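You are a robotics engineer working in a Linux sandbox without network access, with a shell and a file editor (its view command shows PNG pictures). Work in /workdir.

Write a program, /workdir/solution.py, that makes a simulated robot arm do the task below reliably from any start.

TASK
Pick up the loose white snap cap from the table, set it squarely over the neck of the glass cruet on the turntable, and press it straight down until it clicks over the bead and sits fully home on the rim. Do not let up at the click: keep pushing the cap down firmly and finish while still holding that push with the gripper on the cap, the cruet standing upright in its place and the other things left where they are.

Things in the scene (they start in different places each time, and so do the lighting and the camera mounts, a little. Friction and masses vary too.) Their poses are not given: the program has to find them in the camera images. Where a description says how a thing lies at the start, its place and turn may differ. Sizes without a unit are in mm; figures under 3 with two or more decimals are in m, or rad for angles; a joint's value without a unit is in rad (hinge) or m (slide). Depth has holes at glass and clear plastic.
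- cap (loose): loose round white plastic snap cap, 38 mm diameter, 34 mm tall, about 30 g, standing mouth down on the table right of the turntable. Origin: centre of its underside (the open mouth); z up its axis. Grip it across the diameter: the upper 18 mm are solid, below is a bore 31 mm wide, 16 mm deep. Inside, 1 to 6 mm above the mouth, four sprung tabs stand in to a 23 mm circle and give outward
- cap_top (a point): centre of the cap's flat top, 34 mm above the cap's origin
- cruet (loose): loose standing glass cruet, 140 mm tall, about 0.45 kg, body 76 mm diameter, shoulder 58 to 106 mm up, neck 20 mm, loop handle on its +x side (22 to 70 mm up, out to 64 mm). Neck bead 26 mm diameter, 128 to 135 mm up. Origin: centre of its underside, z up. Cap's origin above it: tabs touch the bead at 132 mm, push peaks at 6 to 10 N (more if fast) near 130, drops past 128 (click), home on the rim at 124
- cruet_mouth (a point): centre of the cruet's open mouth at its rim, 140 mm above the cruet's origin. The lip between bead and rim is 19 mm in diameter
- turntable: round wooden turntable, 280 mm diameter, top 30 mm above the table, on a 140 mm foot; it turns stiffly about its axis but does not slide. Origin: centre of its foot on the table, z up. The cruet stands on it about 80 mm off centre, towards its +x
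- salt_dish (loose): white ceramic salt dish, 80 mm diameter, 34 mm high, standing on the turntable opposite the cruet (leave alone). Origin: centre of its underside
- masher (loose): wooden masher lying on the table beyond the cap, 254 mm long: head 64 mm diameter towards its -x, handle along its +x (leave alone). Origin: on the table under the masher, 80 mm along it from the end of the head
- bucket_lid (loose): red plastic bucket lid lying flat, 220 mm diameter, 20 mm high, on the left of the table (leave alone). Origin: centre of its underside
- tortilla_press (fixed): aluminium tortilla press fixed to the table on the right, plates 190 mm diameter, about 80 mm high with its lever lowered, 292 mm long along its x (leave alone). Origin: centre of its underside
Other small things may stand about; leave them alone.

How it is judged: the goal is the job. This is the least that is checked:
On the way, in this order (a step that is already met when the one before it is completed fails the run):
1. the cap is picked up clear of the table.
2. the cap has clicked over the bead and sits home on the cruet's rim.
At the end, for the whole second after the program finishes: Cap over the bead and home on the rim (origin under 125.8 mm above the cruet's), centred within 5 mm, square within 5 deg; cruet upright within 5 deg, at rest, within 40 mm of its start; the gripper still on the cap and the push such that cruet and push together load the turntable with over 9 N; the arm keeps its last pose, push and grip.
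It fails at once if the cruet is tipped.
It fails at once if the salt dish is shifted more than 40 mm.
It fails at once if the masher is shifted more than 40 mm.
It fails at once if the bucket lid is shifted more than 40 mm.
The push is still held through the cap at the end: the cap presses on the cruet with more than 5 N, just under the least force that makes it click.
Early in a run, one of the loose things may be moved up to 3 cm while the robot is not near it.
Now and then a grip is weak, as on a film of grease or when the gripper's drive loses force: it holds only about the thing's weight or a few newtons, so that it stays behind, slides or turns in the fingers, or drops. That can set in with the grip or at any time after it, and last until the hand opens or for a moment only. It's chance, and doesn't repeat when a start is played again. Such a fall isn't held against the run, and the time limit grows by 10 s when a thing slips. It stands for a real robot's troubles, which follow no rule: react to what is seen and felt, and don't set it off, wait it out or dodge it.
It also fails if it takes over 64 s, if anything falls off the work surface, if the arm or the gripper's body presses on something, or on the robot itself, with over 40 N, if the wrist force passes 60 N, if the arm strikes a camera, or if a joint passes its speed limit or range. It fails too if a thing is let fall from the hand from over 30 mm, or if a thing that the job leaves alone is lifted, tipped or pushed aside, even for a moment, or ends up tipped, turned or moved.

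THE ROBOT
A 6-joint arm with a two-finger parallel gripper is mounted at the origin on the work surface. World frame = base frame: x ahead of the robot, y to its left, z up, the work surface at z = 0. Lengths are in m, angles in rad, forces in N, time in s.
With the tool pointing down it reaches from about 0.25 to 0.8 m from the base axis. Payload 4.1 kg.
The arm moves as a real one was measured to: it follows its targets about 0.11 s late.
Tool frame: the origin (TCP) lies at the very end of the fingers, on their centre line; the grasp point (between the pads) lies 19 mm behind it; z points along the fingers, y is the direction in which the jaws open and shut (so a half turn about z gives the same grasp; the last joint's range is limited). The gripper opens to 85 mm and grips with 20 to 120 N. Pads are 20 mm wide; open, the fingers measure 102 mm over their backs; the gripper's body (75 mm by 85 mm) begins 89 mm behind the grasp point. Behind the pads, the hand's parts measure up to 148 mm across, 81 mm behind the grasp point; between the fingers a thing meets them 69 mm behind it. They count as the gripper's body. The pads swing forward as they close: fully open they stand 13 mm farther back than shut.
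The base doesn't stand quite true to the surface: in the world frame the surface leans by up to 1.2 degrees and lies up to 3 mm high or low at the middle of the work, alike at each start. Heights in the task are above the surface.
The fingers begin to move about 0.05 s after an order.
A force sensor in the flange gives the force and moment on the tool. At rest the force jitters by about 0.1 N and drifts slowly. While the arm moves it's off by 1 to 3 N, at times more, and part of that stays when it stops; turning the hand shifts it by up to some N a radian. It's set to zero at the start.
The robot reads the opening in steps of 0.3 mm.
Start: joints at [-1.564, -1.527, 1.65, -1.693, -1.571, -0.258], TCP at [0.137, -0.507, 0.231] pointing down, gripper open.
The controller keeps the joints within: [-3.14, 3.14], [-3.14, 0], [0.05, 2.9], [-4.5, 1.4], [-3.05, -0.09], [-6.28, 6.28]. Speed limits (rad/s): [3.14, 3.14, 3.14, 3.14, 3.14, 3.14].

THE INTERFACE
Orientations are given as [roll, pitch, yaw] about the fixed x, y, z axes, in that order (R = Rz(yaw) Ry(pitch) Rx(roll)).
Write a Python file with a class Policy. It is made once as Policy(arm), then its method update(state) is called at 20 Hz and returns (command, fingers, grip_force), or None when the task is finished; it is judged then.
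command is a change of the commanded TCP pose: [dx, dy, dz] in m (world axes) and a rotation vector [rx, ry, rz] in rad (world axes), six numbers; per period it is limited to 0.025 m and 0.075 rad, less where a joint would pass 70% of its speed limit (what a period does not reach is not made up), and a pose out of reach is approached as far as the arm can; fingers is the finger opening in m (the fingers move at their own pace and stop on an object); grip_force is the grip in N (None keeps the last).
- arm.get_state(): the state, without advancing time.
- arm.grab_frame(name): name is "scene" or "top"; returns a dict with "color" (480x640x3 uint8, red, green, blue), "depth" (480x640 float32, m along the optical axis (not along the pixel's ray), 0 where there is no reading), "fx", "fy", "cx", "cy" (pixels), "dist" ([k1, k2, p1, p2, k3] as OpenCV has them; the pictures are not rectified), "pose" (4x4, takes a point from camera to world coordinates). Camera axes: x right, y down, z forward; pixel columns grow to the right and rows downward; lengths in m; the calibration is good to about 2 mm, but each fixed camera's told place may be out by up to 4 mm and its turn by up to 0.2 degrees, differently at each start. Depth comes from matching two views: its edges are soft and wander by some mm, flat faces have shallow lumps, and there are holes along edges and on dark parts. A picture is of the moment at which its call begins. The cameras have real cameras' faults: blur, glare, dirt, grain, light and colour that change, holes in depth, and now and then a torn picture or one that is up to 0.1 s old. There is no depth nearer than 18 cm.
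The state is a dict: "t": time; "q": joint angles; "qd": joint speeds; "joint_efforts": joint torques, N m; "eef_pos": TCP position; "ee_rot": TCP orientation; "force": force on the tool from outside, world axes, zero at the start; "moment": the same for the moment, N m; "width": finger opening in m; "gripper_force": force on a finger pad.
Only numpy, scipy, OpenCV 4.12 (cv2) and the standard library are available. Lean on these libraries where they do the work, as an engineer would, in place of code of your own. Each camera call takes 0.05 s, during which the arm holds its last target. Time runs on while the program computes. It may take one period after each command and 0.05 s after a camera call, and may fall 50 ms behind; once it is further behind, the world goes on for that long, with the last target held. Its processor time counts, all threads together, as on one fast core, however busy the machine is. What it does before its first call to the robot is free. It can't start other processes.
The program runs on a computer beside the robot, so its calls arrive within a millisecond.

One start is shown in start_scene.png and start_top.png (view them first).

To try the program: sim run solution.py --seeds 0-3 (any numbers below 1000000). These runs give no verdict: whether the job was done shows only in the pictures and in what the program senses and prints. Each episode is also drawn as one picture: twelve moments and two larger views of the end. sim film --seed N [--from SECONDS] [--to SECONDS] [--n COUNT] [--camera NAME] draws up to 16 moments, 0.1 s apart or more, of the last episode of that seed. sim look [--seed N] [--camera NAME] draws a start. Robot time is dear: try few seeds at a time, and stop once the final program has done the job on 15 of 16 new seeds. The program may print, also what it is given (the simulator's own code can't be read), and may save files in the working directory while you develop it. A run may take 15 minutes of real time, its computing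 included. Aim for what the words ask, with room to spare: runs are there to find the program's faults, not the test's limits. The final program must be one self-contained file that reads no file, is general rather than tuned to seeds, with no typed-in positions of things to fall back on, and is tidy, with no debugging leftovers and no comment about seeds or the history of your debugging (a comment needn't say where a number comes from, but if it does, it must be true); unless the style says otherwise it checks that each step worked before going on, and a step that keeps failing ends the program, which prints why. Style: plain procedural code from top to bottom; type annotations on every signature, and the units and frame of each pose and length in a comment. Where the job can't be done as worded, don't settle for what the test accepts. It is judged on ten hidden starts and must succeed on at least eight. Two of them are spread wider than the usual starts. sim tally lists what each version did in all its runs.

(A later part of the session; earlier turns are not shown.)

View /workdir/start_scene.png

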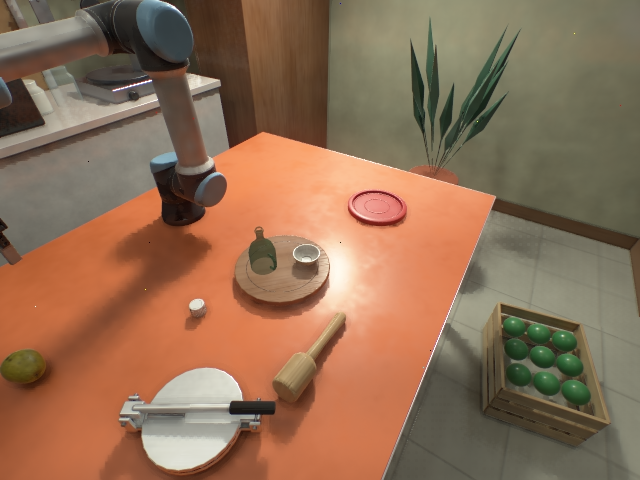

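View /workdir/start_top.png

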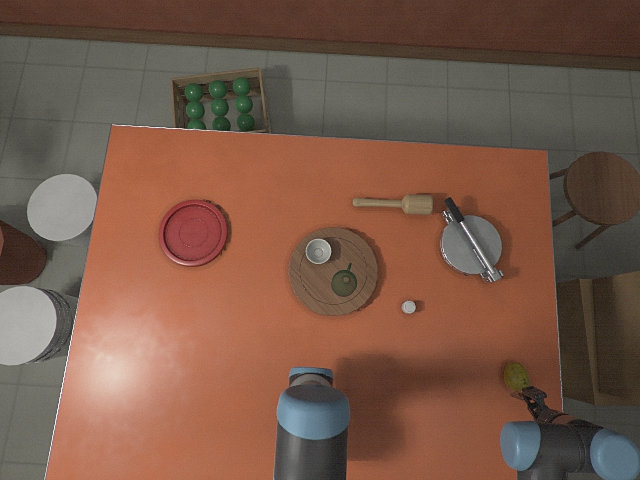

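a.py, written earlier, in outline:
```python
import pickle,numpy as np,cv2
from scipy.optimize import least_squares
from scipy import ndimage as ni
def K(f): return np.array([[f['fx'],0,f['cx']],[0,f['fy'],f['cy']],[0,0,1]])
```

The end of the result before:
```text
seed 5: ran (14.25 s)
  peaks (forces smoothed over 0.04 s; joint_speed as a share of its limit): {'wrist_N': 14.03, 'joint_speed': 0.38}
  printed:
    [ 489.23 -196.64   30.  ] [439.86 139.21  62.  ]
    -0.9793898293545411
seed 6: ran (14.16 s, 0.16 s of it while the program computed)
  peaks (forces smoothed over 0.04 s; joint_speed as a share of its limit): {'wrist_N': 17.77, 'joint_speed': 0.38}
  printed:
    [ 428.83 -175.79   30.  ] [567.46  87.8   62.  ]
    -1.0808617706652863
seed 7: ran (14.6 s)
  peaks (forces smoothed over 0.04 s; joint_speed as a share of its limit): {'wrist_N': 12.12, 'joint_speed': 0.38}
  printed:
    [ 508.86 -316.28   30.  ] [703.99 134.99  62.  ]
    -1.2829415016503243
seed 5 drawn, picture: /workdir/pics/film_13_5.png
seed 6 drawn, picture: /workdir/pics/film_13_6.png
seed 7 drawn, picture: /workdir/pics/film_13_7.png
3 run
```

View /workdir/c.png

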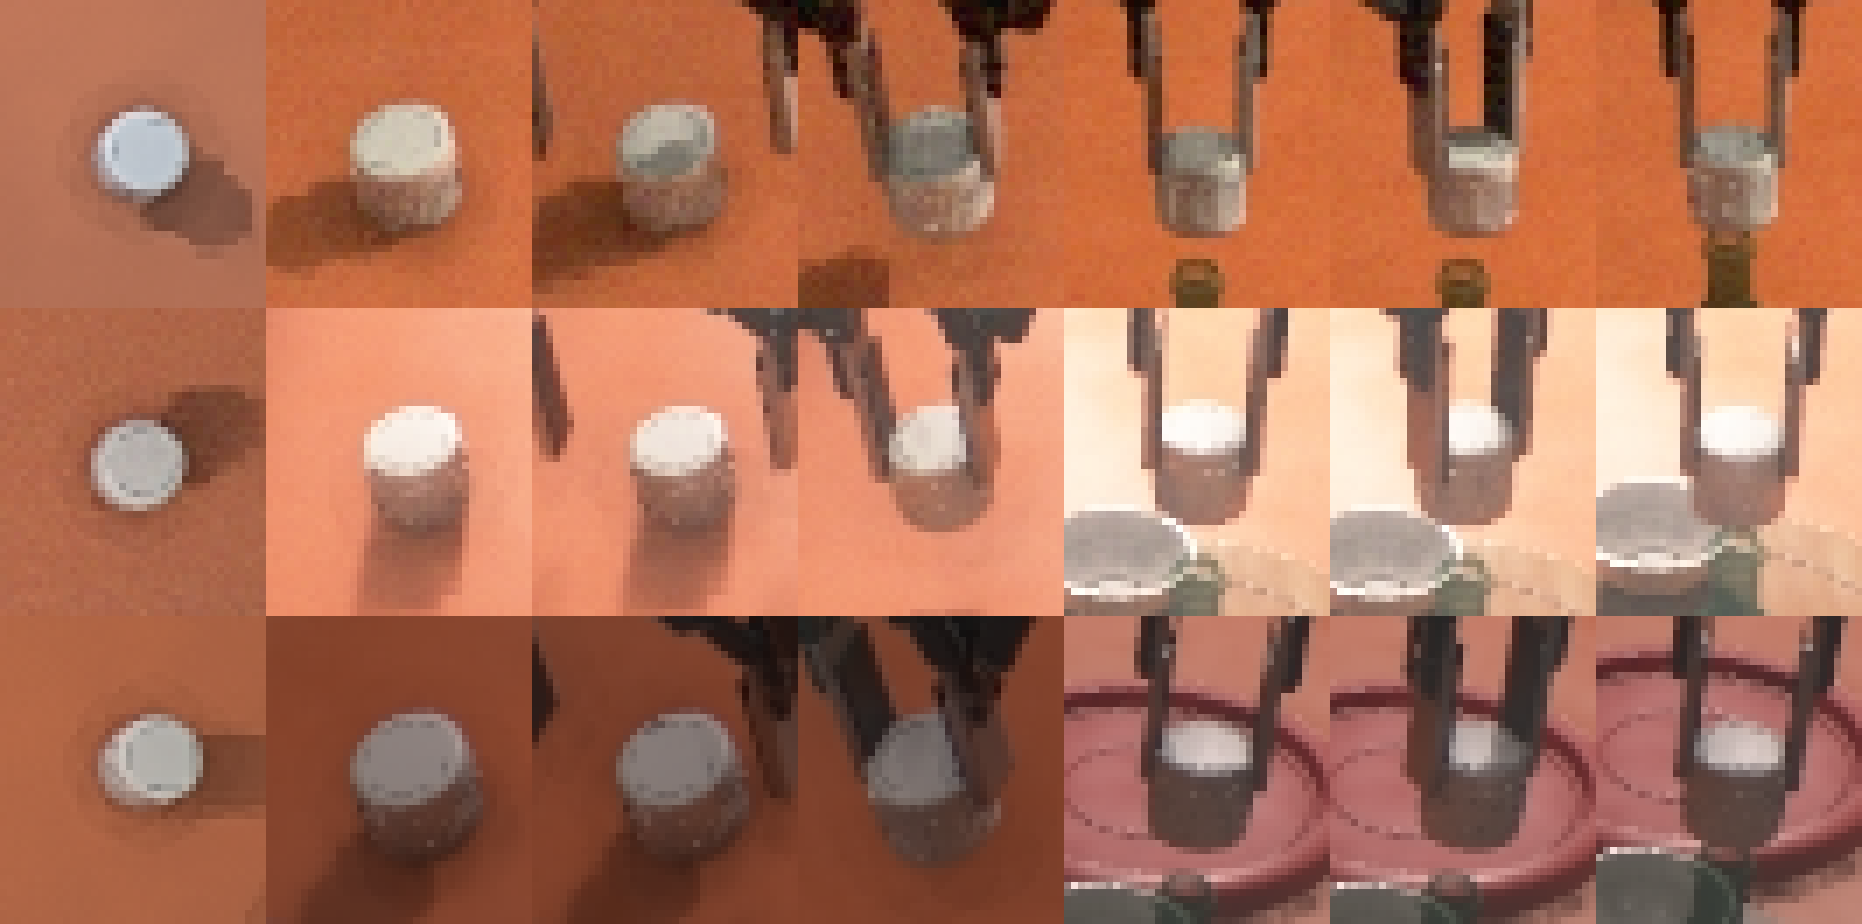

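```bash
cd /workdir; cat > perc.py <<'E'
"""Pick up the snap cap, press it home on the cruet and keep pushing.

Lengths are in m, angles in rad and forces in N. Points and directions are in the world (base)
frame unless a comment says otherwise. A thing's "spot" is the world (x, y) at which its axis
meets the table, and a "height" is measured from the table along the table's normal.

The cameras' told poses are out by more than the cap's clearance on the neck. The cap is therefore
aimed by differences between things seen by the same camera, and the rest is done by feel.
"""
from collections.abc import Generator
from dataclasses import dataclass
from typing import Any

import cv2
import numpy as np
from scipy import ndimage
from scipy.spatial.transform import Rotation

Order = tuple[np.ndarray, float, float]  # TCP step (m, rad; world axes), opening (m), grip (N)

# The things. A profile lists (radius, height above the thing's origin), in m.
CAP_RADIUS = 0.019  # m
CAP_HEIGHT = 0.034  # m
CAP_PROFILE = np.array([[CAP_RADIUS, 0.0], [CAP_RADIUS, CAP_HEIGHT]])
CRUET_RADIUS = 0.038  # m
CRUET_PROFILE = np.array([
    [0.038, 0.0], [0.038, 0.058], [0.034, 0.076], [0.023, 0.094], [0.010, 0.106],
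    [0.010, 0.127], [0.013, 0.130], [0.013, 0.133], [0.0095, 0.136], [0.0095, 0.140]])
TURNTABLE_HEIGHT = 0.030  # m above the table
REACH = (0.25, 0.85)  # m from the base axis, where things are looked for

CAMERAS = ("scene", "top")
FRAMES_PER_LOOK = 5


class StepFailed(Exception):
    """A step's check did not pass; the message says why."""


@dataclass
class View:
    """What one camera sees, with grain and torn pictures filtered out."""
    color: np.ndarray
    depth: np.ndarray  # m along the optical axis, 0 in holes
    matrix: np.ndarray  # intrinsics, pixels
    dist: np.ndarray
    pose: np.ndarray  # 4x4, camera to world, m


# ---------------------------------------------------------------- geometry

def look(arm: Any, camera: str) -> View:
    """Take the median of a few frames."""
    frames = [arm.grab_frame(camera) for _ in range(FRAMES_PER_LOOK)]
    color, depth = (np.median([frame[key] for frame in frames], axis=0).astype(np.float32)
                    for key in ("color", "depth"))
    last = frames[-1]
    matrix = np.array([[last["fx"], 0, last["cx"]], [0, last["fy"], last["cy"]], [0, 0, 1]])
    return View(color, depth, matrix, np.asarray(last["dist"]), np.asarray(last["pose"]))


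def project(view: View, points: np.ndarray) -> np.ndarray:
    """Pixels (column, row) of world points (m)."""
    local = (points.reshape(-1, 3) - view.pose[:3, 3]) @ view.pose[:3, :3]  # m, camera frame
    return cv2.projectPoints(local, np.zeros(3), np.zeros(3), view.matrix, view.dist)[0][:, 0]


def rays(view: View, pixels: np.ndarray) -> np.ndarray:
    """World directions through pixels (column, row), each 1 m long along the optical axis."""
    flat = cv2.undistortPoints(pixels.reshape(-1, 1, 2).astype(float), view.matrix, view.dist)[:, 0]
    return np.c_[flat, np.ones(len(flat))] @ view.pose[:3, :3].T


def point_cloud(view: View) -> np.ndarray:
    """The world point (m) of every pixel, NaN in holes."""
    rows, columns = np.indices(view.depth.shape)
    directions = rays(view, np.dstack([columns, rows])).reshape(*view.depth.shape, 3)
    return view.pose[:3, 3] + directions * np.where(view.depth > 0, view.depth, np.nan)[..., None]


def fit_table(view: View) -> np.ndarray:
    """The table as this camera sees it: (a, b, c) of z = a x + b y + c (m, world)."""
    points = point_cloud(view)[::2, ::2].reshape(-1, 3)
    radius = np.hypot(points[:, 0], points[:, 1])  # m from the base axis
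    points = points[(radius > REACH[0]) & (radius < REACH[1])]
    design = np.c_[points[:, :2], np.ones(len(points))]
    table = np.zeros(3)
    for band in (0.02, 0.01, 0.006, 0.005):  # m either side of the plane
        near = np.abs(points[:, 2] - design @ table) < band
        table = np.linalg.lstsq(design[near], points[near, 2], rcond=None)[0]
    return table


def normal(table: np.ndarray) -> np.ndarray:
    """The table's upward unit normal (world)."""
    up = np.r_[-table[:2], 1.0]
    return up / np.linalg.norm(up)


def above(table: np.ndarray, spot: np.ndarray, height: float) -> np.ndarray:
    """The world point (m) at a height (m) over a spot (m)."""
    return np.r_[spot, table @ np.r_[spot, 1.0]] + height * normal(table)


def height_of(table: np.ndarray, points: np.ndarray) -> np.ndarray:
    """Heights (m) of world points (m) above the table."""
    return (points - [0.0, 0.0, table[2]]) @ normal(table)


def spot_under(view: View, table: np.ndarray, pixel: np.ndarray, height: float) -> np.ndarray:
    """The spot (m) under the point that is seen at a pixel and lies at a known height (m)."""
    eye, ray, up = view.pose[:3, 3], rays(view, pixel)[0], normal(table)
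    return (eye + ray * (height - height_of(table, eye)) / (ray @ up) - height * up)[:2]


def disc(radius: float) -> np.ndarray:
    """A round mask; the radius is in pixels."""
    return cv2.getStructuringElement(cv2.MORPH_ELLIPSE, (2 * round(radius) + 1,) * 2)


# ---------------------------------------------------------------- finding things

def rings(profile: np.ndarray, origin: np.ndarray, up: np.ndarray) -> np.ndarray:
    """World points (m) on the circles of a round thing whose origin (m) and axis are given."""
    angles = np.linspace(0, 2 * np.pi, 48, endpoint=False)
    circle = np.c_[np.cos(angles), np.sin(angles), np.zeros_like(angles)]
    circle -= np.outer(circle @ up, up)
    return np.array([origin + height * up + radius * circle for radius, height in profile])


def silhouette(view: View, circles: np.ndarray) -> np.ndarray:
    """The closed outline, in pixels, of the solid that spans the circles (m, world)."""
    zoom = 16
    pixels = project(view, circles).reshape(len(circles), -1, 2)
    corner = pixels.min(axis=(0, 1)) - 1
    fine = np.round((pixels - corner) * zoom).astype(np.int32)
    canvas = np.zeros(fine.max(axis=(0, 1))[::-1] + zoom, np.uint8)
    for lower, upper in zip(fine, fine[1:]):
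        cv2.fillConvexPoly(canvas, cv2.convexHull(np.vstack([lower, upper])), 1)
    contour = cv2.findContours(canvas, cv2.RETR_EXTERNAL, cv2.CHAIN_APPROX_NONE)[0][0]
    return contour[::zoom * 3 // 4, 0] / zoom + corner


def match_edges(image: np.ndarray, curves: list[np.ndarray], search: int) -> tuple[np.ndarray, float]:
    """Slide closed curves up to `search` pixels to where most edges run along them.

    Returns the shift (pixels) and the share of the curves that has such an edge under it.
    """
    points = np.vstack(curves)
    tangents = np.vstack([np.roll(curve, 1, 0) - np.roll(curve, -1, 0) for curve in curves])
    tangents /= np.linalg.norm(tangents, axis=1, keepdims=True)
    normals = tangents[:, ::-1] * [1, -1]
    smooth = cv2.GaussianBlur(image, (0, 0), 0.6)
    slopes = [cv2.Scharr(smooth, cv2.CV_32F, *order) for order in ((1, 0), (0, 1))]
    shift = np.zeros(2)
    for span, step in ((search, 1.0), (1.0, 0.0625)):  # pixels
        ticks = np.arange(-span, span + step / 2, step)
        shifts = shift + np.dstack(np.meshgrid(ticks, ticks)).reshape(-1, 2)
        places = (shifts[:, None] + points).astype(np.float32)
        du, dv = (np.atleast_3d(cv2.remap(slope, places, None, cv2.INTER_LANCZOS4)) for slope in slopes)
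        across = np.linalg.norm(du * normals[:, :1] + dv * normals[:, 1:], axis=2)
        best = np.argmax(np.sqrt(across).sum(axis=1))
        shift = shifts[best]
    along = np.linalg.norm(du[best] * tangents[:, :1] + dv[best] * tangents[:, 1:], axis=1)
    return shift, float(np.mean(across[best] > 2 * along))


def fit_cap(view: View, table: np.ndarray, spot: np.ndarray, height: float,
            search: int) -> tuple[np.ndarray, float]:
    """Refine the spot (m) of an upright cap with its mouth at a height (m); also rate the match."""
    circles = rings(CAP_PROFILE, above(table, spot, height), normal(table))
    shift, match = match_edges(view.color, [silhouette(view, circles), project(view, circles[-1])], search)
    middle = height + CAP_HEIGHT / 2  # m above the table
    return spot_under(view, table, project(view, above(table, spot, middle)) + shift, middle), match


def fit_cruet(view: View, table: np.ndarray, spot: np.ndarray, search: int, img=None) -> tuple[np.ndarray, float]:
    """Refine the cruet's spot (m) from the hole that glass leaves in depth; also rate the match."""
    holes = (view.depth == 0).astype(np.float32) if img is None else img
    middle = TURNTABLE_HEIGHT + CRUET_PROFILE[1, 1]  # m above the table
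    for span in (search, 1):  # pixels
        circles = rings(CRUET_PROFILE, above(table, spot, TURNTABLE_HEIGHT), normal(table))
        shift, match = match_edges(holes, [silhouette(view, circles)], span)
        spot = spot_under(view, table, project(view, above(table, spot, middle)) + shift, middle)
    return spot, match


def guess_cruet(top: View, table: np.ndarray) -> np.ndarray:
    """The spot (m) of the cruet-sized hole in depth that has turntable around it."""
    radius = CRUET_RADIUS * top.matrix[0, 0] / top.pose[2, 3]  # pixels
    turntable = np.abs(height_of(table, point_cloud(top)) - TURNTABLE_HEIGHT) < 0.008
    hole = cv2.filter2D((top.depth == 0).astype(np.float32), -1, disc(radius))
    around = cv2.filter2D(turntable.astype(np.float32), -1, disc(1.6 * radius))
    pixel = np.array(cv2.minMaxLoc(hole ** 3 * around)[3])
    return spot_under(top, table, pixel, TURNTABLE_HEIGHT + CRUET_PROFILE[1, 1] / 2)


def guess_caps(top: View, table: np.ndarray) -> list[tuple[np.ndarray, float]]:
    """Pale cap-sized bumps: the spot (m) of each and the height (m) of what it stands on."""
    radius = CAP_RADIUS * top.matrix[0, 0] / top.pose[2, 3]  # pixels
    heights = height_of(table, point_cloud(top))
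    nearest = ndimage.distance_transform_edt(top.depth == 0, return_distances=False, return_indices=True)
    heights = cv2.medianBlur(heights[tuple(nearest)].astype(np.float32), 3)
    ground = cv2.morphologyEx(heights, cv2.MORPH_OPEN, disc(1.6 * radius))
    pale = cv2.cvtColor(top.color, cv2.COLOR_RGB2HSV)[..., 1] < 0.3
    bumps = ((heights - ground > CAP_HEIGHT / 2) & pale).astype(np.uint8)
    count, labels, stats, centres = cv2.connectedComponentsWithStats(
        cv2.morphologyEx(bumps, cv2.MORPH_OPEN, disc(radius / 2)))
    guesses = []
    for label in range(1, count):
        crown = np.percentile(heights[labels == label], 75)  # m above the table
        spot = spot_under(top, table, centres[label], crown)
        size = stats[label, cv2.CC_STAT_AREA] / (np.pi * radius ** 2)
        for support in (0.0, TURNTABLE_HEIGHT):
            if (0.4 < size < 1.8 and abs(crown - support - CAP_HEIGHT) < 0.009
                    and REACH[0] < np.linalg.norm(spot) < REACH[1]):
                guesses.append((spot, support))
    return guesses
E
cat > t1.py <<'E'
import pickle,time
from perc import *
np.set_printoptions(precision=2,suppress=True,linewidth=170)
class A:
    def __init__(s,fr): s.fr=fr;s.i=0
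    def grab_frame(s,n): s.i+=1;return s.fr[n][s.i%len(s.fr[n])]
def draw(v,curves,c):
    u,w=c.astype(int);im=cv2.resize(v.color[w-28:w+28,u-19:u+19,::-1].astype(np.uint8),None,fx=6,fy=6,interpolation=cv2.INTER_CUBIC)
    for p in np.vstack(curves): cv2.circle(im,tuple(((p-[u-19,w-28]+.5)*6).astype(int).tolist()),1,(255,255,0),-1)
    return im
if __name__=='__main__':
  cols=[]
  for s in range(8):
    a=A(pickle.load(open(f'data/s{s}.pkl','rb'))[1]);t0=time.process_time()
    V={n:look(a,n) for n in CAMERAS};T={n:fit_table(V[n]) for n in V}
    g=guess_cruet(V['top'],T['top']);gc=guess_caps(V['top'],T['top']);print(s,g,gc,time.process_time()-t0)
    d={};ims=[]
    for n in V:
        c,m=fit_cruet(V[n],T[n],g,8);c2,m2=fit_cruet(V[n],T[n],c,1,V[n].color)
        r=[fit_cap(V[n],T[n],*x,8) for x in gc];p=max(r,key=lambda x:x[1])[0];d[n]=c-p
        print('  ',n,c*1e3,'%.2f'%m,'colour-mask',(c2-c)*1e3,'px',project(V[n],above(T[n],c2,.08))-project(V[n],above(T[n],c,.08)),'%.2f'%m2,'cap',[(x*1e3,round(y,2)) for x,y in r])
        ims.append(draw(V[n],[silhouette(V[n],rings(CRUET_PROFILE,above(T[n],c,.03),normal(T[n])))],project(V[n],above(T[n],c,.09))[0]))
        R=rings(CAP_PROFILE,above(T[n],p,0),normal(T[n]))
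        ims.append(draw(V[n],[silhouette(V[n],R),project(V[n],R[-1])],project(V[n],above(T[n],p,.017))[0])[70:-70])
    print('   vec diff',(d['top']-d['scene'])*1e3);cols.append(np.vstack(ims))
  cv2.imwrite('c.png',np.hstack(cols))
E
python3 t1.py
```

View /workdir/c.png

```text
0 [0.54 0.09] [(array([ 0.6 , -0.29]), 0.0), (array([ 0.44, -0.54]), 0.03), (array([ 0.37, -0.56]), 0.03), (array([ 0.24, -0.15]), 0.03), (array([ 0.18, -0.2 ]), 0.03)] 1.310160949
   scene [528.45  85.54] 0.85 colour-mask [-0.   -0.36] px [[-0.06  0.06]] 0.90 cap [(array([ 593.56, -289.74]), 0.9), (array([ 416.16, -539.26]), 0.36), (array([ 360.07, -560.06]), 0.55), (array([ 256.83, -144.81]), 0.74), (array([ 149.05, -174.19]), 0.37)]
   top [534.64  85.99] 0.94 colour-mask [-0.19 -0.18] px [[0.06 0.06]] 0.94 cap [(array([ 598.42, -287.1 ]), 0.99), (array([ 415.04, -538.13]), 0.33), (array([ 369.62, -561.55]), 0.45), (array([ 251.84, -135.57]), 0.22), (array([ 195.06, -203.64]), 0.37)]
   vec diff [ 1.33 -2.2 ]
1 [0.57 0.02] [(array([ 0.54, -0.17]), 0.0), (array([ 0.32, -0.49]), 0.03), (array([ 0.18, -0.19]), 0.03)] 1.2413005060000004
   scene [577.7   15.07] 0.78 colour-mask [-0.42  0.71] px [[ 0.   -0.19]] 0.85 cap [(array([ 549.12, -179.81]), 0.97), (array([ 321.47, -498.78]), 0.51), (array([ 152.89, -175.  ]), 0.4)]
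   top [571.9   24.45] 0.92 colour-mask [-0.37  0.58] px [[-0.19  0.12]] 0.89 cap [(array([ 542.46, -169.4 ]), 0.97), (array([ 319.42, -489.69]), 0.41), (array([ 199.8 , -200.18]), 0.34)]
   vec diff [ 0.86 -1.03]
2 [0.48 0.2 ] [(array([ 0.58, -0.46]), 0.03), (array([ 0.58, -0.18]), 0.0), (array([ 0.4 , -0.56]), 0.03), (array([ 0.19, -0.2 ]), 0.03)] 1.2227930270000007
   scene [472.92 196.67] 0.75 colour-mask [-0.56  0.51] px [[-0.06 -0.13]] 0.92 cap [(array([ 565.16, -465.66]), 0.3), (array([ 576.67, -183.45]), 0.88), (array([ 391.28, -564.24]), 0.5), (array([ 154.77, -172.25]), 0.35)]
   top [477.   197.76] 0.93 colour-mask [-0.37  0.02] px [[0.   0.12]] 0.92 cap [(array([ 577.64, -471.16]), 0.35), (array([ 580.81, -183.36]), 1.0), (array([ 392.35, -558.99]), 0.61), (array([ 183.02, -182.51]), 0.46)]
   vec diff [-0.06  1.  ]
3 [0.51 0.18] [(array([ 0.59, -0.3 ]), 0.0), (array([ 0.36, -0.51]), 0.03)] 0.9663402749999994
   scene [510.81 175.13] 0.83 colour-mask [-0.34 -0.22] px [[-0.12 -0.  ]] 0.93 cap [(array([ 596.79, -300.03]), 0.83), (array([ 361.23, -512.49]), 0.45)]
   top [511.39 175.47] 0.93 colour-mask [-0.57 -0.22] px [[0.06 0.19]] 0.93 cap [(array([ 596.25, -301.54]), 1.0), (array([ 359.73, -512.92]), 0.36)]
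   vec diff [1.11 1.86]
4 [0.46 0.14] [(array([ 0.6 , -0.46]), 0.03), (array([ 0.51, -0.26]), 0.0), (array([ 0.39, -0.55]), 0.03), (array([ 0.18, -0.2 ]), 0.03)] 0.8600261790000001
   scene [459.61 138.04] 0.80 colour-mask [-0.57  0.85] px [[-0.   -0.19]] 0.98 cap [(array([ 615.82, -463.25]), 0.27), (array([ 509.43, -260.07]), 0.88), (array([ 392.24, -555.01]), 0.41), (array([ 146.78, -168.4 ]), 0.51)]
   top [460.39 136.59] 0.92 colour-mask [0. 0.] px [[0. 0.]] 0.96 cap [(array([ 579.57, -477.86]), 0.33), (array([ 507.08, -260.53]), 1.0), (array([ 389.68, -559.45]), 0.49), (array([ 175.22, -171.58]), 0.36)]
   vec diff [ 3.13 -0.99]
5 [0.44 0.14] [(array([ 0.78, -0.19]), 0.0), (array([ 0.49, -0.2 ]), 0.0), (array([ 0.23, -0.15]), 0.03), (array([ 0.18, -0.2 ]), 0.03)] 1.2061975599999997
   scene [441.49 133.43] 0.86 colour-mask [-0.25  1.1 ] px [[ 0.12 -0.19]] 0.88 cap [(array([ 792.94, -193.7 ]), 0.59), (array([ 495.65, -201.07]), 0.87), (array([ 262.57, -149.18]), 0.73), (array([ 156.93, -181.26]), 0.46)]
   top [440.05 139.34] 0.93 colour-mask [-0.22 -0.35] px [[0.12 0.06]] 0.94 cap [(array([ 779.18, -180.25]), 0.52), (array([ 492.13, -197.13]), 1.0), (array([ 242.16, -136.04]), 0.42), (array([ 199.7 , -208.12]), 0.38)]
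   vec diff [2.08 1.97]
6 [0.57 0.09] [(array([ 0.43, -0.17]), 0.0), (array([ 0.42, -0.47]), 0.03), (array([ 0.36, -0.48]), 0.03), (array([ 0.18, -0.21]), 0.03)] 1.2430908330000001
   scene [570.78  87.4 ] 0.80 colour-mask [-0.93  0.12] px [[-0.25 -0.13]] 0.75 cap [(array([ 433.75, -174.97]), 0.85), (array([ 414.88, -451.85]), 0.38), (array([ 359.82, -482.6 ]), 0.44), (array([ 158.16, -176.37]), 0.46)]
   top [567.44  87.58] 0.91 colour-mask [-0.57 -0.02] px [[0.   0.19]] 0.92 cap [(array([ 428.79, -173.95]), 1.0), (array([ 402.55, -492.94]), 0.39), (array([ 357.31, -482.07]), 0.44), (array([ 191.38, -208.69]), 0.39)]
   vec diff [ 1.62 -0.85]
7 [0.7  0.13] [(array([ 0.51, -0.32]), 0.0), (array([ 0.3 , -0.51]), 0.03), (array([ 0.23, -0.16]), 0.03), (array([ 0.18, -0.21]), 0.03)] 1.2117266539999996
   scene [704.62 135.82] 0.83 colour-mask [-0.37  0.46] px [[-0.06 -0.13]] 0.72 cap [(array([ 517.23, -318.  ]), 0.88), (array([ 302.93, -502.77]), 0.45), (array([ 261.75, -146.01]), 0.78), (array([ 208.  , -203.96]), 0.34)]
   top [705.27 135.54] 0.92 colour-mask [ 0.02 -0.19] px [[ 0.06 -0.  ]] 0.92 cap [(array([ 517.17, -320.03]), 1.0), (array([ 302.89, -505.43]), 0.45), (array([ 252.57, -154.6 ]), 0.39), (array([ 189.94, -208.93]), 0.42)]
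   vec diff [0.7  1.76]
```

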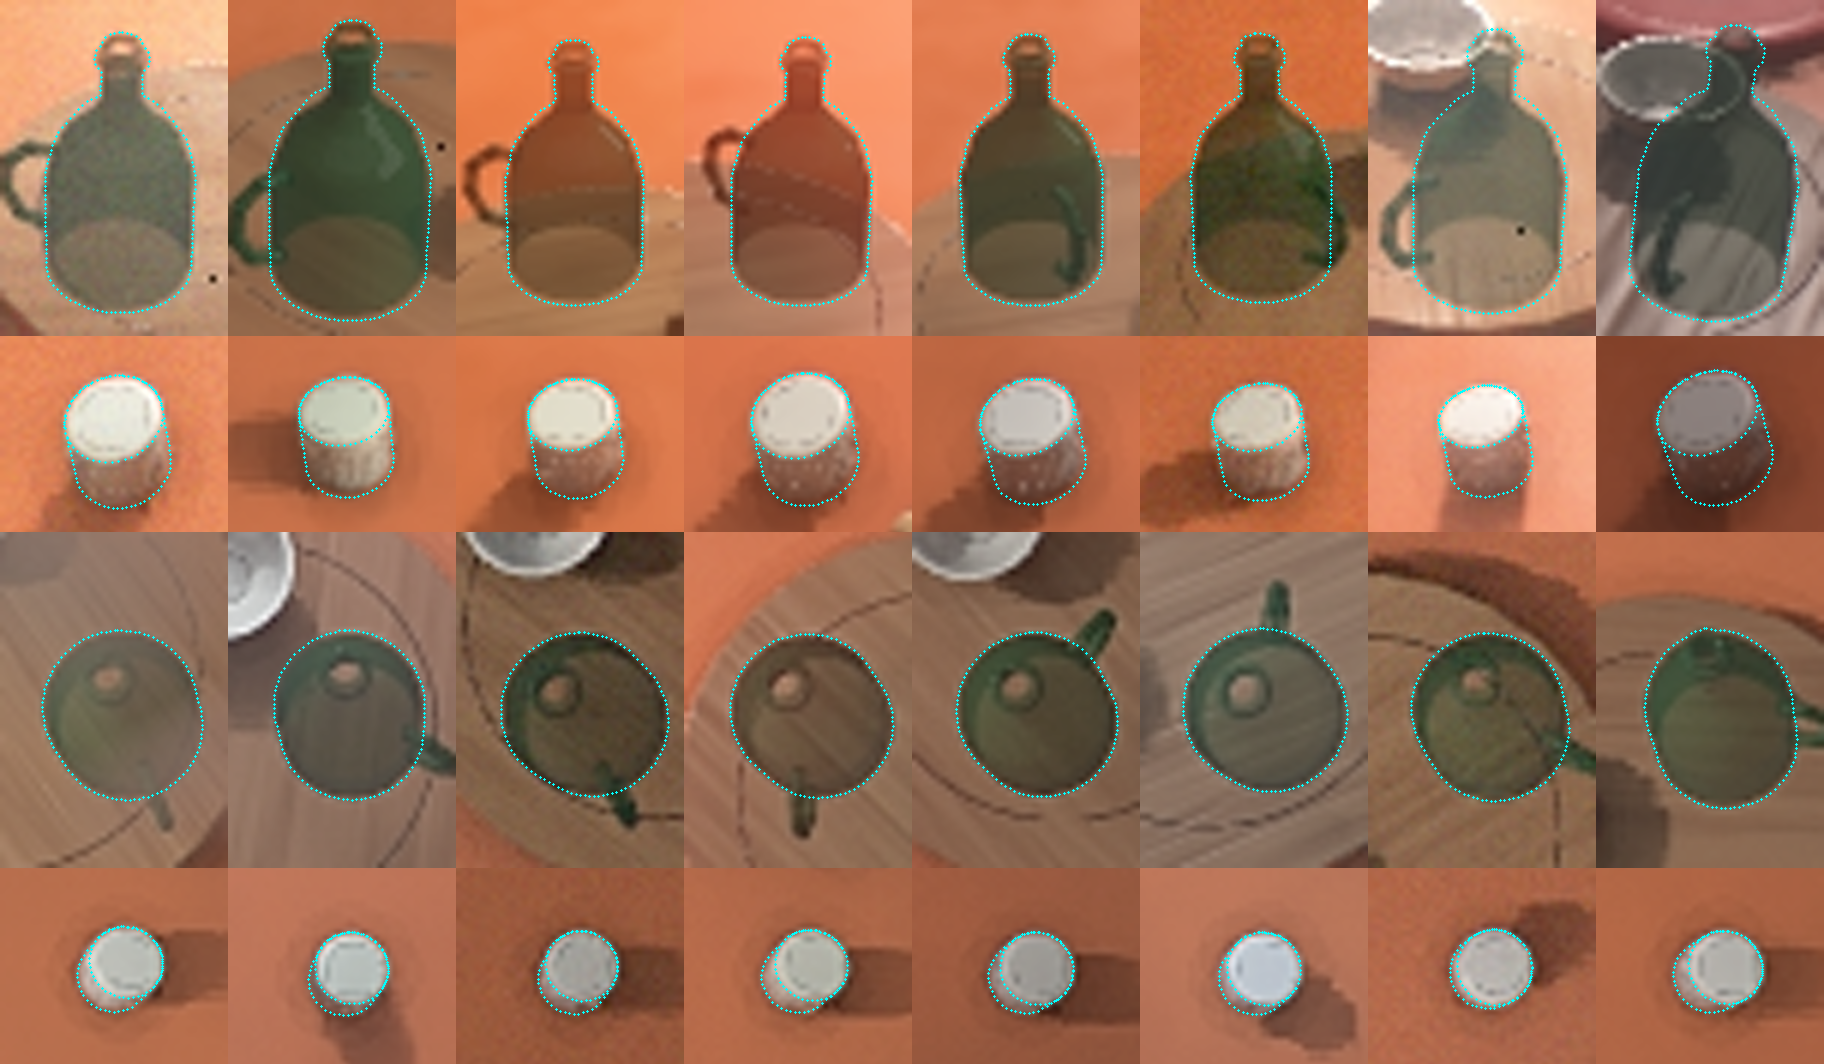

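```bash
cd /workdir; python3 - <<'E'
s=open('perc.py').read()
def rep(a,b):
    global s
    assert s.count(a)==1,a
    s=s.replace(a,b)
rep("[0.034, 0.076], [0.023, 0.094]","[0.033, 0.076], [0.021, 0.094]")
rep('''REACH = (0.25, 0.85)  # m from the base axis, where things are looked for

CAMERAS = ("scene", "top")
FRAMES_PER_LOOK = 5
''','''
# Heights of the cap's mouth above the table, in m, on its way down the neck.
HOVER_HEIGHT = TURNTABLE_HEIGHT + 0.172
RIM_HEIGHT = TURNTABLE_HEIGHT + 0.140
BEAD_HEIGHT = TURNTABLE_HEIGHT + 0.132
HOME_HEIGHT = TURNTABLE_HEIGHT + 0.124

# Seeing.
FRAMES_PER_LOOK = 5
REACH = (0.25, 0.85)  # m from the base axis, where things are looked for
MIN_MATCH = 0.5  # share of an outline that has to lie on edges for the thing to count as seen

# Moving.
PERIOD = 0.05  # s
TRAVEL_HEIGHT = 0.22  # m, TCP above the table
FAST = 0.28  # m/s, mean over a move
SLOW = 0.06  # m/s, mean over a move that may end in contact
TURN_SPEED = 0.8  # rad/s, mean over a move
BUMP_FORCE = 12.0  # N, change of wrist force that stops a move

# Gripping and pushing.
OPEN = 0.070  # m between the pads
HELD_WIDTH = (0.028, 0.042)  # m, opening read with the cap between the pads
GRIP_FORCE = 80.0  # N
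GRIP_HEIGHT = 0.012  # m, TCP above the cap's mouth
PUSH_FORCE = 18.0  # N
FIRM_FORCE = 15.0  # N, least push that counts as held
SENSOR_LEVER = 0.19  # m from the force sensor down to the cap's mouth
''')
rep('''

# ---------------------------------------------------------------- geometry
''','''

@dataclass
class Layout:
    """Where the things are, according to one camera or to the mean of both."""
    table: np.ndarray  # (a, b, c) of z = a x + b y + c, m, world
    cap: np.ndarray  # spot, m
    cruet: np.ndarray  # spot, m


@dataclass
class Survey:
    """The outcome of a look at the whole table."""
    mean: Layout
    scene: Layout
    support: float  # m above the table, the surface that the cap stands on
    sight: np.ndarray  # unit world (x, y) from the cruet towards the scene camera
    obstacles: np.ndarray  # m, world points on things near the cap


@dataclass
class Robot:
    """The arm, its latest state and what it has been told to do."""
    arm: Any
    state: dict[str, Any]
    position: np.ndarray  # commanded TCP, m, world
    rotation: Rotation  # commanded TCP, tool to world
    opening: float  # commanded, m


# ---------------------------------------------------------------- geometry
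''')
rep('''def fit_table(view: View) -> np.ndarray:
    """The table as this camera sees it: (a, b, c) of z = a x + b y + c (m, world)."""
    points = point_cloud(view)[::2, ::2]''','''def fit_table(cloud: np.ndarray) -> np.ndarray:
    """The table in a camera's point cloud: (a, b, c) of z = a x + b y + c (m, world)."""
    points = cloud[::2, ::2]''')
rep(''', search: int, img=None) -> tuple[np.ndarray, float]:
    """Refine the cruet's spot (m) from the hole that glass leaves in depth; also rate the match."""
    holes = (view.depth == 0).astype(np.float32) if img is None else img
''',''', search: int) -> tuple[np.ndarray, float]:
    """Refine the cruet's spot (m) from its tint and the hole it leaves in depth; also rate the match."""
    image = np.dstack([view.color, np.float32(80) * (view.depth == 0)])
''')
rep("match_edges(holes,","match_edges(image,")
rep("np.atleast_3d(cv2.remap(slope, places, None, cv2.INTER_LANCZOS4))","cv2.remap(slope, places, None, cv2.INTER_LANCZOS4)")
rep('''def guess_cruet(top: View, table: np.ndarray) -> np.ndarray:
    """The spot (m) of the cruet-sized hole in depth that has turntable around it."""''','''def guess_cruet(top: View, table: np.ndarray, heights: np.ndarray) -> np.ndarray:
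    """The spot (m) of the cruet-sized hole in the pixels' heights (m) that has turntable around it."""''')
rep("np.abs(height_of(table, point_cloud(top)) - TURN","np.abs(heights - TURN")
rep('''def guess_caps(top: View, table: np.ndarray) -> list[tuple[np.ndarray, float]]:
    """Pale cap-sized bumps: the spot (m) of each and the height (m) of what it stands on."""''','''def guess_caps(top: View, table: np.ndarray, heights: np.ndarray) -> list[tuple[np.ndarray, float]]:
    """Pale cap-sized bumps in the pixels' heights (m): each one's spot and its foot's height (m)."""''')
rep("    heights = height_of(table, point_cloud(top))\n","")
s+='''

def survey_table(arm: Any) -> Survey:
    """Find the table, the cruet and the cap in both cameras, with the arm out of the way."""
    top, scene = look(arm, "top"), look(arm, "scene")
    cloud = point_cloud(top)  # m, world
    top_table, scene_table = fit_table(cloud), fit_table(point_cloud(scene))
    table = (top_table + scene_table) / 2
    heights = height_of(top_table, cloud)  # m above the table
    agreement = 0.025  # m, most that the cameras may differ on a spot

    top_cruet, top_match = fit_cruet(top, top_table, guess_cruet(top, top_table, heights), 8)
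    scene_cruet, scene_match = fit_cruet(scene, scene_table, top_cruet, 8)
    if min(top_match, scene_match) < MIN_MATCH or np.linalg.norm(top_cruet - scene_cruet) > agreement:
        raise StepFailed("the cruet was not found")
    cruet = (top_cruet + scene_cruet) / 2  # spot, m

    caps = []
    for guess, support in guess_caps(top, top_table, heights):
        top_cap, top_match = fit_cap(top, top_table, guess, support, 4)
        scene_cap, scene_match = fit_cap(scene, scene_table, top_cap, support, 8)
        if top_match > 0.8 and scene_match > MIN_MATCH and np.linalg.norm(top_cap - scene_cap) < agreement:
            caps.append((top_match + scene_match, top_cap, scene_cap, support))
    if not caps:
        raise StepFailed("no standing cap was found")
    _, top_cap, scene_cap, support = max(caps, key=itemgetter(0))
    cap = (top_cap + scene_cap) / 2  # spot, m

    distance = np.linalg.norm(cloud[..., :2] - top_cap, axis=2)  # m from the cap's axis
    nearby = cloud[(heights > support + 0.012) & (distance > CAP_RADIUS + 0.010) & (distance < 0.15)]
    glass = rings(CRUET_PROFILE, above(table, cruet, TURNTABLE_HEIGHT), normal(table)).reshape(-1, 3)
    sight = scene.pose[:2, 3] - cruet  # m, world (x, y)
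    return Survey(Layout(table, cap, cruet), Layout(scene_table, scene_cap, scene_cruet), support,
                  sight / np.linalg.norm(sight), np.vstack([nearby, glass]))


def see_cap_on_neck(arm: Any, scene: Layout) -> float:
    """Height (m) of the cap's mouth, given that the cap is on the cruet's axis; NaN if not seen."""
    view = look(arm, "scene")
    spot, match = fit_cap(view, scene.table, scene.cruet, BEAD_HEIGHT, 4)
    if match < MIN_MATCH:
        return np.nan
    eye = view.pose[:3, 3]  # m, world
    seen, on_axis = (above(scene.table, place, BEAD_HEIGHT + CAP_HEIGHT / 2) - eye  # m from the camera
                     for place in (spot, scene.cruet))
    return BEAD_HEIGHT + seen[2] * np.linalg.norm(on_axis[:2]) / np.linalg.norm(seen[:2]) - on_axis[2]


# ---------------------------------------------------------------- moving

def pointing_down(table: np.ndarray, yaw: float) -> Rotation:
    """Tool to world rotation that is square to the table, its x axis at a world yaw (rad)."""
    lean = Rotation.align_vectors(normal(table), [0.0, 0.0, 1.0])[0]
    return lean * Rotation.from_euler("xyz", [np.pi, 0.0, yaw])


def step_to(robot: Robot, position: np.ndarray, rotation: Rotation) -> Order:
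    """The order that takes the commanded TCP to a nearby pose (m, world) in one period."""
    change = np.r_[position - robot.position, (rotation * robot.rotation.inv()).as_rotvec()]
    robot.position, robot.rotation = position, rotation
    return change, robot.opening, GRIP_FORCE


def wait(robot: Robot, seconds: float) -> Generator[Order, None, np.ndarray]:
    """Hold still; returns the mean force (N) and moment (N m) meanwhile, in world axes."""
    readings = []
    for _ in range(round(seconds / PERIOD)):
        yield step_to(robot, robot.position, robot.rotation)
        readings.append([robot.state["force"], robot.state["moment"]])
    return np.mean(readings, axis=0)


def move(robot: Robot, goal: np.ndarray, rotation: Rotation, speed: float) -> Generator[Order, None, None]:
    """Take the TCP in a straight line to a pose (m, world); stop if anything is in the way."""
    start, start_rotation, start_force = robot.position, robot.rotation, robot.state["force"]
    path = goal - start  # m, world
    length = max(np.linalg.norm(path), 1e-6)  # m
    turn = (rotation * start_rotation.inv()).as_rotvec()  # rad, world axes
    seconds = max(length / speed, np.linalg.norm(turn) / TURN_SPEED, 2 * np.sqrt(length))
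    for phase in np.linspace(0, np.pi, int(seconds / PERIOD) + 2)[1:]:
        share = (1 - np.cos(phase)) / 2
        yield step_to(robot, start + share * path, Rotation.from_rotvec(share * turn) * start_rotation)
        if (start_force - robot.state["force"]) @ path / length > BUMP_FORCE:
            raise StepFailed("the hand met something on its way")
    yield from wait(robot, 0.3)
    if np.linalg.norm(robot.state["eef_pos"] - goal) > 0.003:
        robot.position = robot.state["eef_pos"]
        robot.rotation = Rotation.from_euler("xyz", robot.state["ee_rot"])
        raise StepFailed("the arm did not reach its target")


def rise(robot: Robot) -> Generator[Order, None, None]:
    """Go straight up to where the hand clears everything."""
    goal = np.r_[robot.position[:2], max(robot.position[2], TRAVEL_HEIGHT)]  # m, world
    yield from move(robot, goal, robot.rotation, FAST)


def set_fingers(robot: Robot, opening: float) -> Generator[Order, None, None]:
    """Order an opening (m) and give the fingers time to get there or stop on the cap."""
    robot.opening = opening
    yield from wait(robot, 0.55)


def holds_cap(robot: Robot) -> bool:
    """Whether the fingers are shut on something as wide as the cap."""
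    return robot.opening == 0.0 and HELD_WIDTH[0] < robot.state["width"] < HELD_WIDTH[1]


# ---------------------------------------------------------------- the steps of the job

def choose_yaw(survey: Survey, wanted: float) -> float:
    """The world yaw (rad) nearest the wanted one at which the open hand has room around the cap."""
    tcp = above(survey.mean.table, survey.mean.cap, survey.support + GRIP_HEIGHT)  # m, world
    yaws = wanted + np.radians(sorted(range(-90, 91, 10), key=abs))
    rooms = []  # m between the hand and the nearest obstacle, counted up to what is ample
    for yaw in yaws:
        local = pointing_down(survey.mean.table, yaw).inv().apply(survey.obstacles - tcp)  # m, tool frame
        half_size = np.where(local[:, 2:] > -0.045, [0.014, OPEN / 2 + 0.009], [0.038, 0.074])  # m, tool x, y
        rooms.append(min((np.abs(local[:, :2]) - half_size).max(axis=1).min(), 0.015))
    if max(rooms) < 0.003:
        raise StepFailed("there is no room for the fingers around the cap")
    return yaws[np.argmax(rooms)]


def pick_up(robot: Robot, survey: Survey, yaw: float) -> Generator[Order, None, None]:
    """Grip the cap at a world yaw (rad), once it is seen to be still in its place, and lift it."""
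    table, cap, scene = survey.mean.table, survey.mean.cap, survey.scene
    rotation = pointing_down(table, yaw)
    yield from move(robot, above(table, cap, TRAVEL_HEIGHT), rotation, FAST)
    yield from move(robot, above(table, cap, survey.support + CAP_HEIGHT + 0.015), rotation, FAST)
    spot, _ = fit_cap(look(robot.arm, "scene"), scene.table, scene.cap, survey.support, 16)
    if np.linalg.norm(spot - scene.cap) > 0.0025:
        raise StepFailed("the cap has been moved")
    yield from move(robot, above(table, cap, survey.support + GRIP_HEIGHT), rotation, SLOW)
    yield from set_fingers(robot, 0.0)
    if not holds_cap(robot):
        raise StepFailed("the fingers did not close on the cap")
    yield from rise(robot)
    if not holds_cap(robot):
        raise StepFailed("the cap slipped out as it was lifted")


def align(robot: Robot, survey: Survey, yaw: float) -> Generator[Order, None, None]:
    """Carry the cap to the cruet, at a world yaw (rad), and centre it just over the rim by sight."""
    table, scene, sight = survey.mean.table, survey.scene, survey.sight
    rotation = pointing_down(table, yaw)
    turn = (rotation * robot.rotation.inv()).magnitude()  # rad since the grip
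    yield from move(robot, above(table, survey.mean.cruet, HOVER_HEIGHT + GRIP_HEIGHT), rotation, FAST)
    if not holds_cap(robot):
        raise StepFailed("the cap slipped out on the way to the cruet")

    view = look(robot.arm, "scene")
    cap, cap_match = fit_cap(view, scene.table, scene.cruet, HOVER_HEIGHT, 6)
    cruet, cruet_match = fit_cruet(view, scene.table, scene.cruet, 16)
    miss = cap - scene.cruet  # m, world (x, y), from where the cap was sent
    if cruet_match < MIN_MATCH:
        raise StepFailed("the cruet is not under the hand")
    if cap_match < MIN_MATCH or abs(miss @ sight) > 0.006 + 0.004 * np.sin(turn):
        raise StepFailed("the cap has shifted in the fingers")
    # Along the line of sight the survey is as good as this look, unless the hand has turned since.
    miss -= 0.5 * np.cos(turn) * (miss @ sight) * sight
    correction = np.r_[cruet - scene.cruet - miss, 0.0]  # m, world
    scene.cruet = cruet
    yield from move(robot, robot.position + correction, rotation, SLOW)
    drop = HOVER_HEIGHT - RIM_HEIGHT - 0.004  # m
    yield from move(robot, robot.position - drop * normal(table), rotation, SLOW)


def push(robot: Robot, table: np.ndarray, tare: np.ndarray) -> Generator[Order, None, tuple[bool, bool]]:
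    """Push the cap down, giving way sideways, until the full push has held or the cap slides.

    `tare` is the force (N) and moment (N m) without contact, in world axes.
    Returns whether the push holds and whether the click was felt.
    """
    up = normal(table)
    deadline = robot.state["t"] + 10.0  # s
    peak, clicked, held = 0.0, False, 0.0  # N, -, s
    while robot.state["t"] < deadline and holds_cap(robot):
        force = (robot.state["force"] - tare[0]) @ up  # N
        moment = robot.state["moment"] - tare[1]  # N m, world axes
        peak = max(peak, force)
        clicked = clicked or (peak > 4.0 and force < peak - 4.0)
        held = held + PERIOD if force > FIRM_FORCE else 0.0
        if held > 1.0:
            return True, clicked
        if height_of(table, robot.state["eef_pos"]) - GRIP_HEIGHT < HOME_HEIGHT - 0.007:
            break
        # The moment gives the side load with less noise than the force does.
        side = np.array([-moment[1], moment[0], 0.0]) / SENSOR_LEVER  # N, world axes
        load = max(np.linalg.norm(side), 1e-6)  # N
        give = np.clip(0.002 * (load - 0.25), 0.0, 0.003) * side / load  # m/s, world
        sink = np.clip(0.0004 * (PUSH_FORCE - force), -0.005, 0.005) / max(load, 1.0)  # m/s
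        yield step_to(robot, robot.position + (give - sink * up) * PERIOD, robot.rotation)
    return False, clicked


def press_home(robot: Robot, survey: Survey) -> Generator[Order, None, bool]:
    """Press the cap home, gripping it afresh if it slides; returns whether it is home and pushed."""
    table = survey.mean.table
    tare = yield from wait(robot, 0.3)
    clicked = False
    for _ in range(ATTEMPTS):
        firm, click = yield from push(robot, table, tare)
        clicked = clicked or click
        felt = height_of(table, robot.state["eef_pos"]) - GRIP_HEIGHT  # m, cap's mouth by the arm
        seen = see_cap_on_neck(robot.arm, survey.scene)  # m, cap's mouth by the camera
        signs = [clicked, abs(felt - HOME_HEIGHT) < 0.0035, seen < HOME_HEIGHT + 0.003]
        load = (yield from wait(robot, 0.1)) - tare
        if firm and sum(signs) >= 2 and load[0] @ normal(table) > FIRM_FORCE:
            return True
        if (felt if np.isnan(seen) else seen) > BEAD_HEIGHT + 0.004:
            raise StepFailed("the cap did not go over the neck")
        print("The push did not hold the cap home; gripping it afresh.")
        yield from set_fingers(robot, OPEN)
        seen = see_cap_on_neck(robot.arm, survey.scene)
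        if np.isnan(seen):
            raise StepFailed("the cap is not on the neck")
        climb = seen + GRIP_HEIGHT - height_of(table, robot.position)  # m
        yield from move(robot, robot.position + climb * normal(table), robot.rotation, SLOW)
        tare = yield from wait(robot, 0.3)
        yield from set_fingers(robot, 0.0)
    return False


def withdraw(robot: Robot, survey: Survey, park: np.ndarray) -> Generator[Order, None, None]:
    """Set the cap back if it is in the hand, and take the TCP out of view to `park` (m, world)."""
    table, cap = survey.mean.table, survey.mean.cap
    if holds_cap(robot):
        yield from rise(robot)
        yield from move(robot, above(table, cap, TRAVEL_HEIGHT), pointing_down(table, grip_yaw(survey)), FAST)
        yield from move(robot, above(table, cap, survey.support + CAP_HEIGHT + 0.005), robot.rotation, FAST)
        tare = yield from wait(robot, 0.1)
        while (robot.state["force"][2] - tare[0, 2] < 3.0
               and height_of(table, robot.position) > survey.support + GRIP_HEIGHT):
            yield step_to(robot, robot.position - 0.015 * PERIOD * normal(table), robot.rotation)
    if robot.opening != OPEN:
        yield from set_fingers(robot, OPEN)
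    yield from rise(robot)
    yield from move(robot, park, robot.rotation, FAST)


def run(robot: Robot) -> Generator[Order, None, None]:
    """The whole job; after a failed step it starts again from a fresh look."""
    park = robot.position  # m, world
    survey = None
    for attempt in range(1, ATTEMPTS + 1):
        try:
            if survey is not None:
                yield from withdraw(robot, survey, park)
            yield from wait(robot, 0.2)
            survey = survey_table(robot.arm)
            yield from pick_up(robot, survey)
            yield from align(robot, survey)
            home = yield from press_home(robot, survey)
        except StepFailed as failure:
            print(f"Attempt {attempt} failed: {failure}.")
        else:
            print("The cap is home and the push is held." if home
                  else "Giving up: the cap is on the neck, but the push does not hold it home.")
            return
    print(f"Giving up after {ATTEMPTS} failed attempts.")


class Policy:
    """Hands the states to `run` and its orders to the robot."""

    def __init__(self, arm: Any) -> None:
        state = arm.get_state()
        self.robot = Robot(arm, state, np.array(state["eef_pos"]),
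                           Rotation.from_euler("xyz", state["ee_rot"]), OPEN)
        self.orders = run(self.robot)

    def update(self, state: dict[str, Any]) -> Order | None:
        self.robot.state = state
        return next(self.orders, None)
'''
rep("from typing","from operator import itemgetter\nfrom typing")
rep("SENSOR_LEVER = 0.19  # m from the force sensor down to the cap's mouth\n","SENSOR_LEVER = 0.19  # m from the force sensor down to the cap's mouth\n\nATTEMPTS = 4\n")
rep('''def choose_yaw(survey: Survey, wanted: float) -> float:
    """The world yaw (rad) nearest the wanted one''','''def viewing_yaw(survey: Survey) -> float:
    """The world yaw (rad) at which the scene camera looks between the fingers over the cruet."""
    return np.arctan2(survey.sight[1], survey.sight[0])


def grip_yaw(survey: Survey) -> float:
    """The world yaw (rad) nearest the viewing yaw''')
rep("yaws = wanted +","yaws = viewing_yaw(survey) +")
rep('''survey: Survey, yaw: float) -> Generator[Order, None, None]:
    """Grip the cap at a world yaw (rad), once''','''survey: Survey) -> Generator[Order, None, None]:
    """Grip the cap, once''')
rep('''survey: Survey, yaw: float) -> Generator[Order, None, None]:
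    """Carry the cap to the cruet, at a world yaw (rad), and''','''survey: Survey) -> Generator[Order, None, None]:
    """Carry the cap to the cruet and''')
rep("pointing_down(table, yaw)\n    yield","pointing_down(table, grip_yaw(survey))\n    yield")
rep("pointing_down(table, yaw)\n    turn","pointing_down(table, viewing_yaw(survey))\n    turn")
open('solution.py','w').write(s)
E
cat > dbg_tail.py <<'E'

import pickle
np.set_printoptions(precision=2,suppress=True,linewidth=170)
LOG=[];G={}
_fc=fit_cap
def fit_cap(v,t,spot,h,search):
    r=_fc(v,t,spot,h,search)
    if search==16 or h>.1 or r[1]>.7:
        d=(r[0]-spot)*1e3;s=G.get('sight',np.array([1,0]))
        print(' cap h%.0f s%d along %.1f side %.1f match %.2f'%(h*1e3,search,d@s,d[1]*s[0]-d[0]*s[1],r[1]))
    return r
_fr=fit_cruet
def fit_cruet(v,t,spot,search):
    r=_fr(v,t,spot,search)
    if search!=8 or r[1]<.7: print(' cruet',search,(r[0]-spot)*1e3,'%.2f'%r[1])
    return r
_st=survey_table
def survey_table(arm):
    s=_st(arm);G['sight']=s.sight;G['s']=s;print(' survey cap',s.mean.cap*1e3,'cruet',s.mean.cruet*1e3,'turn %.2f'%(grip_yaw(s)-viewing_yaw(s)));return s
_sn=see_cap_on_neck
def see_cap_on_neck(arm,sc):
    h=_sn(arm,sc);print(' seen %.1f'%(h*1e3-30));return h
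_push=push
def push(robot,table,tare):
    p0=robot.state['eef_pos'].copy();g=_push(robot,table,tare);L=[]
    while True:
        st=robot.state;L.append(np.r_[st['t'],(st['eef_pos']-p0)[:2]*1e3,(height_of(table,st['eef_pos'])-GRIP_HEIGHT-.03)*1e3,st['force']-tare[0],(st['moment']-tare[1])/.19,st['width']])
        try: o=next(g)
        except StopIteration as e: r=e.value;break
        yield o
    L=np.array(L);np.save('/workdir/data/push_%.4f_%d.npy'%(G['s'].mean.cruet[0],L[0,0]),L);s=G['sight'];d=L[-1,1:3]
    print(' push',[bool(x) for x in r],'t %.1f-%.1f'%(L[0,0],L[-1,0]),'gave along %.1f side %.1f'%(d@s,d[1]*s[0]-d[0]*s[1]),'felt %.1f'%L[-1,3],'F',L[-1,4:7],'maxside %.1f'%np.hypot(L[:,7],L[:,8]).max(),'peak %.1f'%L[L[:,3]>min(127,L[0,3]-.01),6].max(),'w %.1f'%(L[-1,-1]*1e3))
    return r
E
cat solution.py dbg_tail.py > dbg.py; sim run dbg.py --seeds 0-3
```

```text
seed 0: ran (18.9 s, 0.8 s of it while the program computed)
  peaks (forces smoothed over 0.04 s; joint_speed as a share of its limit): {'wrist_N': 18.27, 'joint_speed': 0.26}
  printed:
     cap h0 s4 along 1.4 side -0.5 match 0.99
     cap h0 s8 along -4.9 side -2.9 match 0.92
     cap h30 s8 along 5.3 side -8.2 match 0.75
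     survey cap [ 595.95 -288.47] cruet [531.44  85.66] turn 0.00
     cap h0 s16 along -0.0 side 0.3 match 0.91
     cap h202 s6 along 1.0 side -0.5 match 0.80
     cruet 16 [-0.16 -0.1 ] 0.92
     push [True, True] t 11.2-17.2 gave along -0.2 side -1.6 felt 123.0 F [-0.93  0.37 17.9 ] maxside 2.4 peak 7.3 w 32.1
     cap h162 s4 along 13.4 side 2.7 match 0.66
     seen 122.6
    The cap is home and the push is held.
seed 1: ran (46.6 s, 1.85 s of it while the program computed)
  peaks (forces smoothed over 0.04 s; joint_speed as a share of its limit): {'wrist_N': 12.87, 'joint_speed': 0.29}
  printed:
     cap h0 s4 along 0.8 side -0.5 match 0.97
     cap h0 s8 along 6.7 side -10.4 match 0.97
     cap h30 s8 along 12.0 side -4.6 match 0.73
     survey cap [ 545.84 -174.54] cruet [574.55  20.59] turn 0.00
     cap h0 s16 along 20.0 side 14.8 match 0.95
    Attempt 1 failed: the cap has been moved.
     cap h0 s4 along 1.0 side 1.1 match 0.96
     cap h0 s8 along 12.3 side 0.7 match 0.94
     survey cap [ 568.57 -184.64] cruet [574.55  20.43] turn 0.00
     cap h0 s16 along 0.2 side 0.2 match 0.93
    Attempt 2 failed: the hand met something on its way.
     cap h0 s4 along 1.9 side 1.4 match 0.93
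     cap h0 s8 along 12.3 side 0.6 match 0.96
     survey cap [ 569.93 -183.8 ] cruet [574.7   20.19] turn 0.00
     cap h0 s16 along 0.2 side 0.0 match 0.89
    Attempt 3 failed: the hand met something on its way.
     cap h0 s4 along 0.8 side 1.6 match 0.95
     cap h0 s8 along 12.3 side 0.7 match 0.90
     cap h30 s8 along 10.0 side 8.1 match 0.73
     survey cap [ 571.58 -183.17] cruet [574.62  20.32] turn 0.00
     cap h0 s16 along 0.2 side 0.2 match 0.85
    Attempt 4 failed: the hand met something on its way.
    Giving up after 4 failed attempts.
seed 2: ran (27.33 s, 1.33 s of it while the program computed)
  peaks (forces smoothed over 0.04 s; joint_speed as a share of its limit): {'wrist_N': 16.82, 'joint_speed': 0.41}
  printed:
     cap h0 s4 along -0.4 side 0.3 match 1.00
     cap h0 s8 along -4.1 side -0.2 match 0.88
     survey cap [ 578.86 -183.38] cruet [474.37 197.81] turn 0.52
     cap h0 s16 along -0.9 side 18.0 match 0.83
    Attempt 1 failed: the cap has been moved.
     cap h0 s4 along -0.6 side 0.2 match 0.99
     cap h0 s8 along -2.2 side -3.8 match 0.82
     survey cap [ 593.62 -173.44] cruet [474.47 197.85] turn 0.00
     cap h0 s16 along -0.0 side 0.2 match 0.84
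     cap h202 s6 along 3.2 side 5.7 match 0.79
     cruet 16 [0. 0.] 0.92
     push [True, True] t 19.9-25.7 gave along 1.0 side 1.8 felt 123.5 F [-0.21 -0.73 17.64] maxside 2.1 peak 8.1 w 32.4
     cap h162 s4 along 15.5 side 1.6 match 0.68
     seen 122.9
    The cap is home and the push is held.
seed 3: ran (37.49 s, 1.59 s of it while the program computed)
  peaks (forces smoothed over 0.04 s; joint_speed as a share of its limit): {'wrist_N': 18.29, 'joint_speed': 0.41}
  printed:
     cap h0 s4 along 1.7 side -2.0 match 1.00
     cap h0 s8 along 0.5 side 1.5 match 0.84
     survey cap [ 596.51 -300.8 ] cruet [510.59 175.5 ] turn 0.35
     cap h0 s16 along 17.0 side 14.0 match 0.88
    Attempt 1 failed: the cap has been moved.
     cap h0 s4 along 1.2 side 1.2 match 0.99
     cap h0 s8 along -1.5 side 1.2 match 0.85
     survey cap [ 617.3  -308.96] cruet [510.76 175.19] turn 0.70
     cap h0 s16 along 0.0 side 0.0 match 0.88
    Attempt 2 failed: the cap slipped out as it was lifted.
     cap h0 s4 along 1.6 side 1.0 match 0.97
     cap h0 s8 along -1.0 side 1.1 match 0.83
     survey cap [ 617.12 -309.36] cruet [510.66 175.45] turn 0.70
     cap h0 s16 along -0.3 side 0.2 match 0.85
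     cap h202 s6 along 4.7 side -2.9 match 0.78
     cruet 16 [0. 0.] 0.94
     push [True, True] t 30.0-35.8 gave along 2.7 side -2.8 felt 124.7 F [-0.71 -0.07 18.14] maxside 2.7 peak 8.4 w 32.4
     cap h162 s4 along 15.2 side 3.0 match 0.69
     seen 122.8
    The cap is home and the push is held.
seed 0 drawn, picture: /workdir/pics/film_17_0.png
seed 1 drawn, picture: /workdir/pics/film_17_1.png
seed 2 drawn, picture: /workdir/pics/film_17_2.png
seed 3 drawn, picture: /workdir/pics/film_17_3.png
4 run
```

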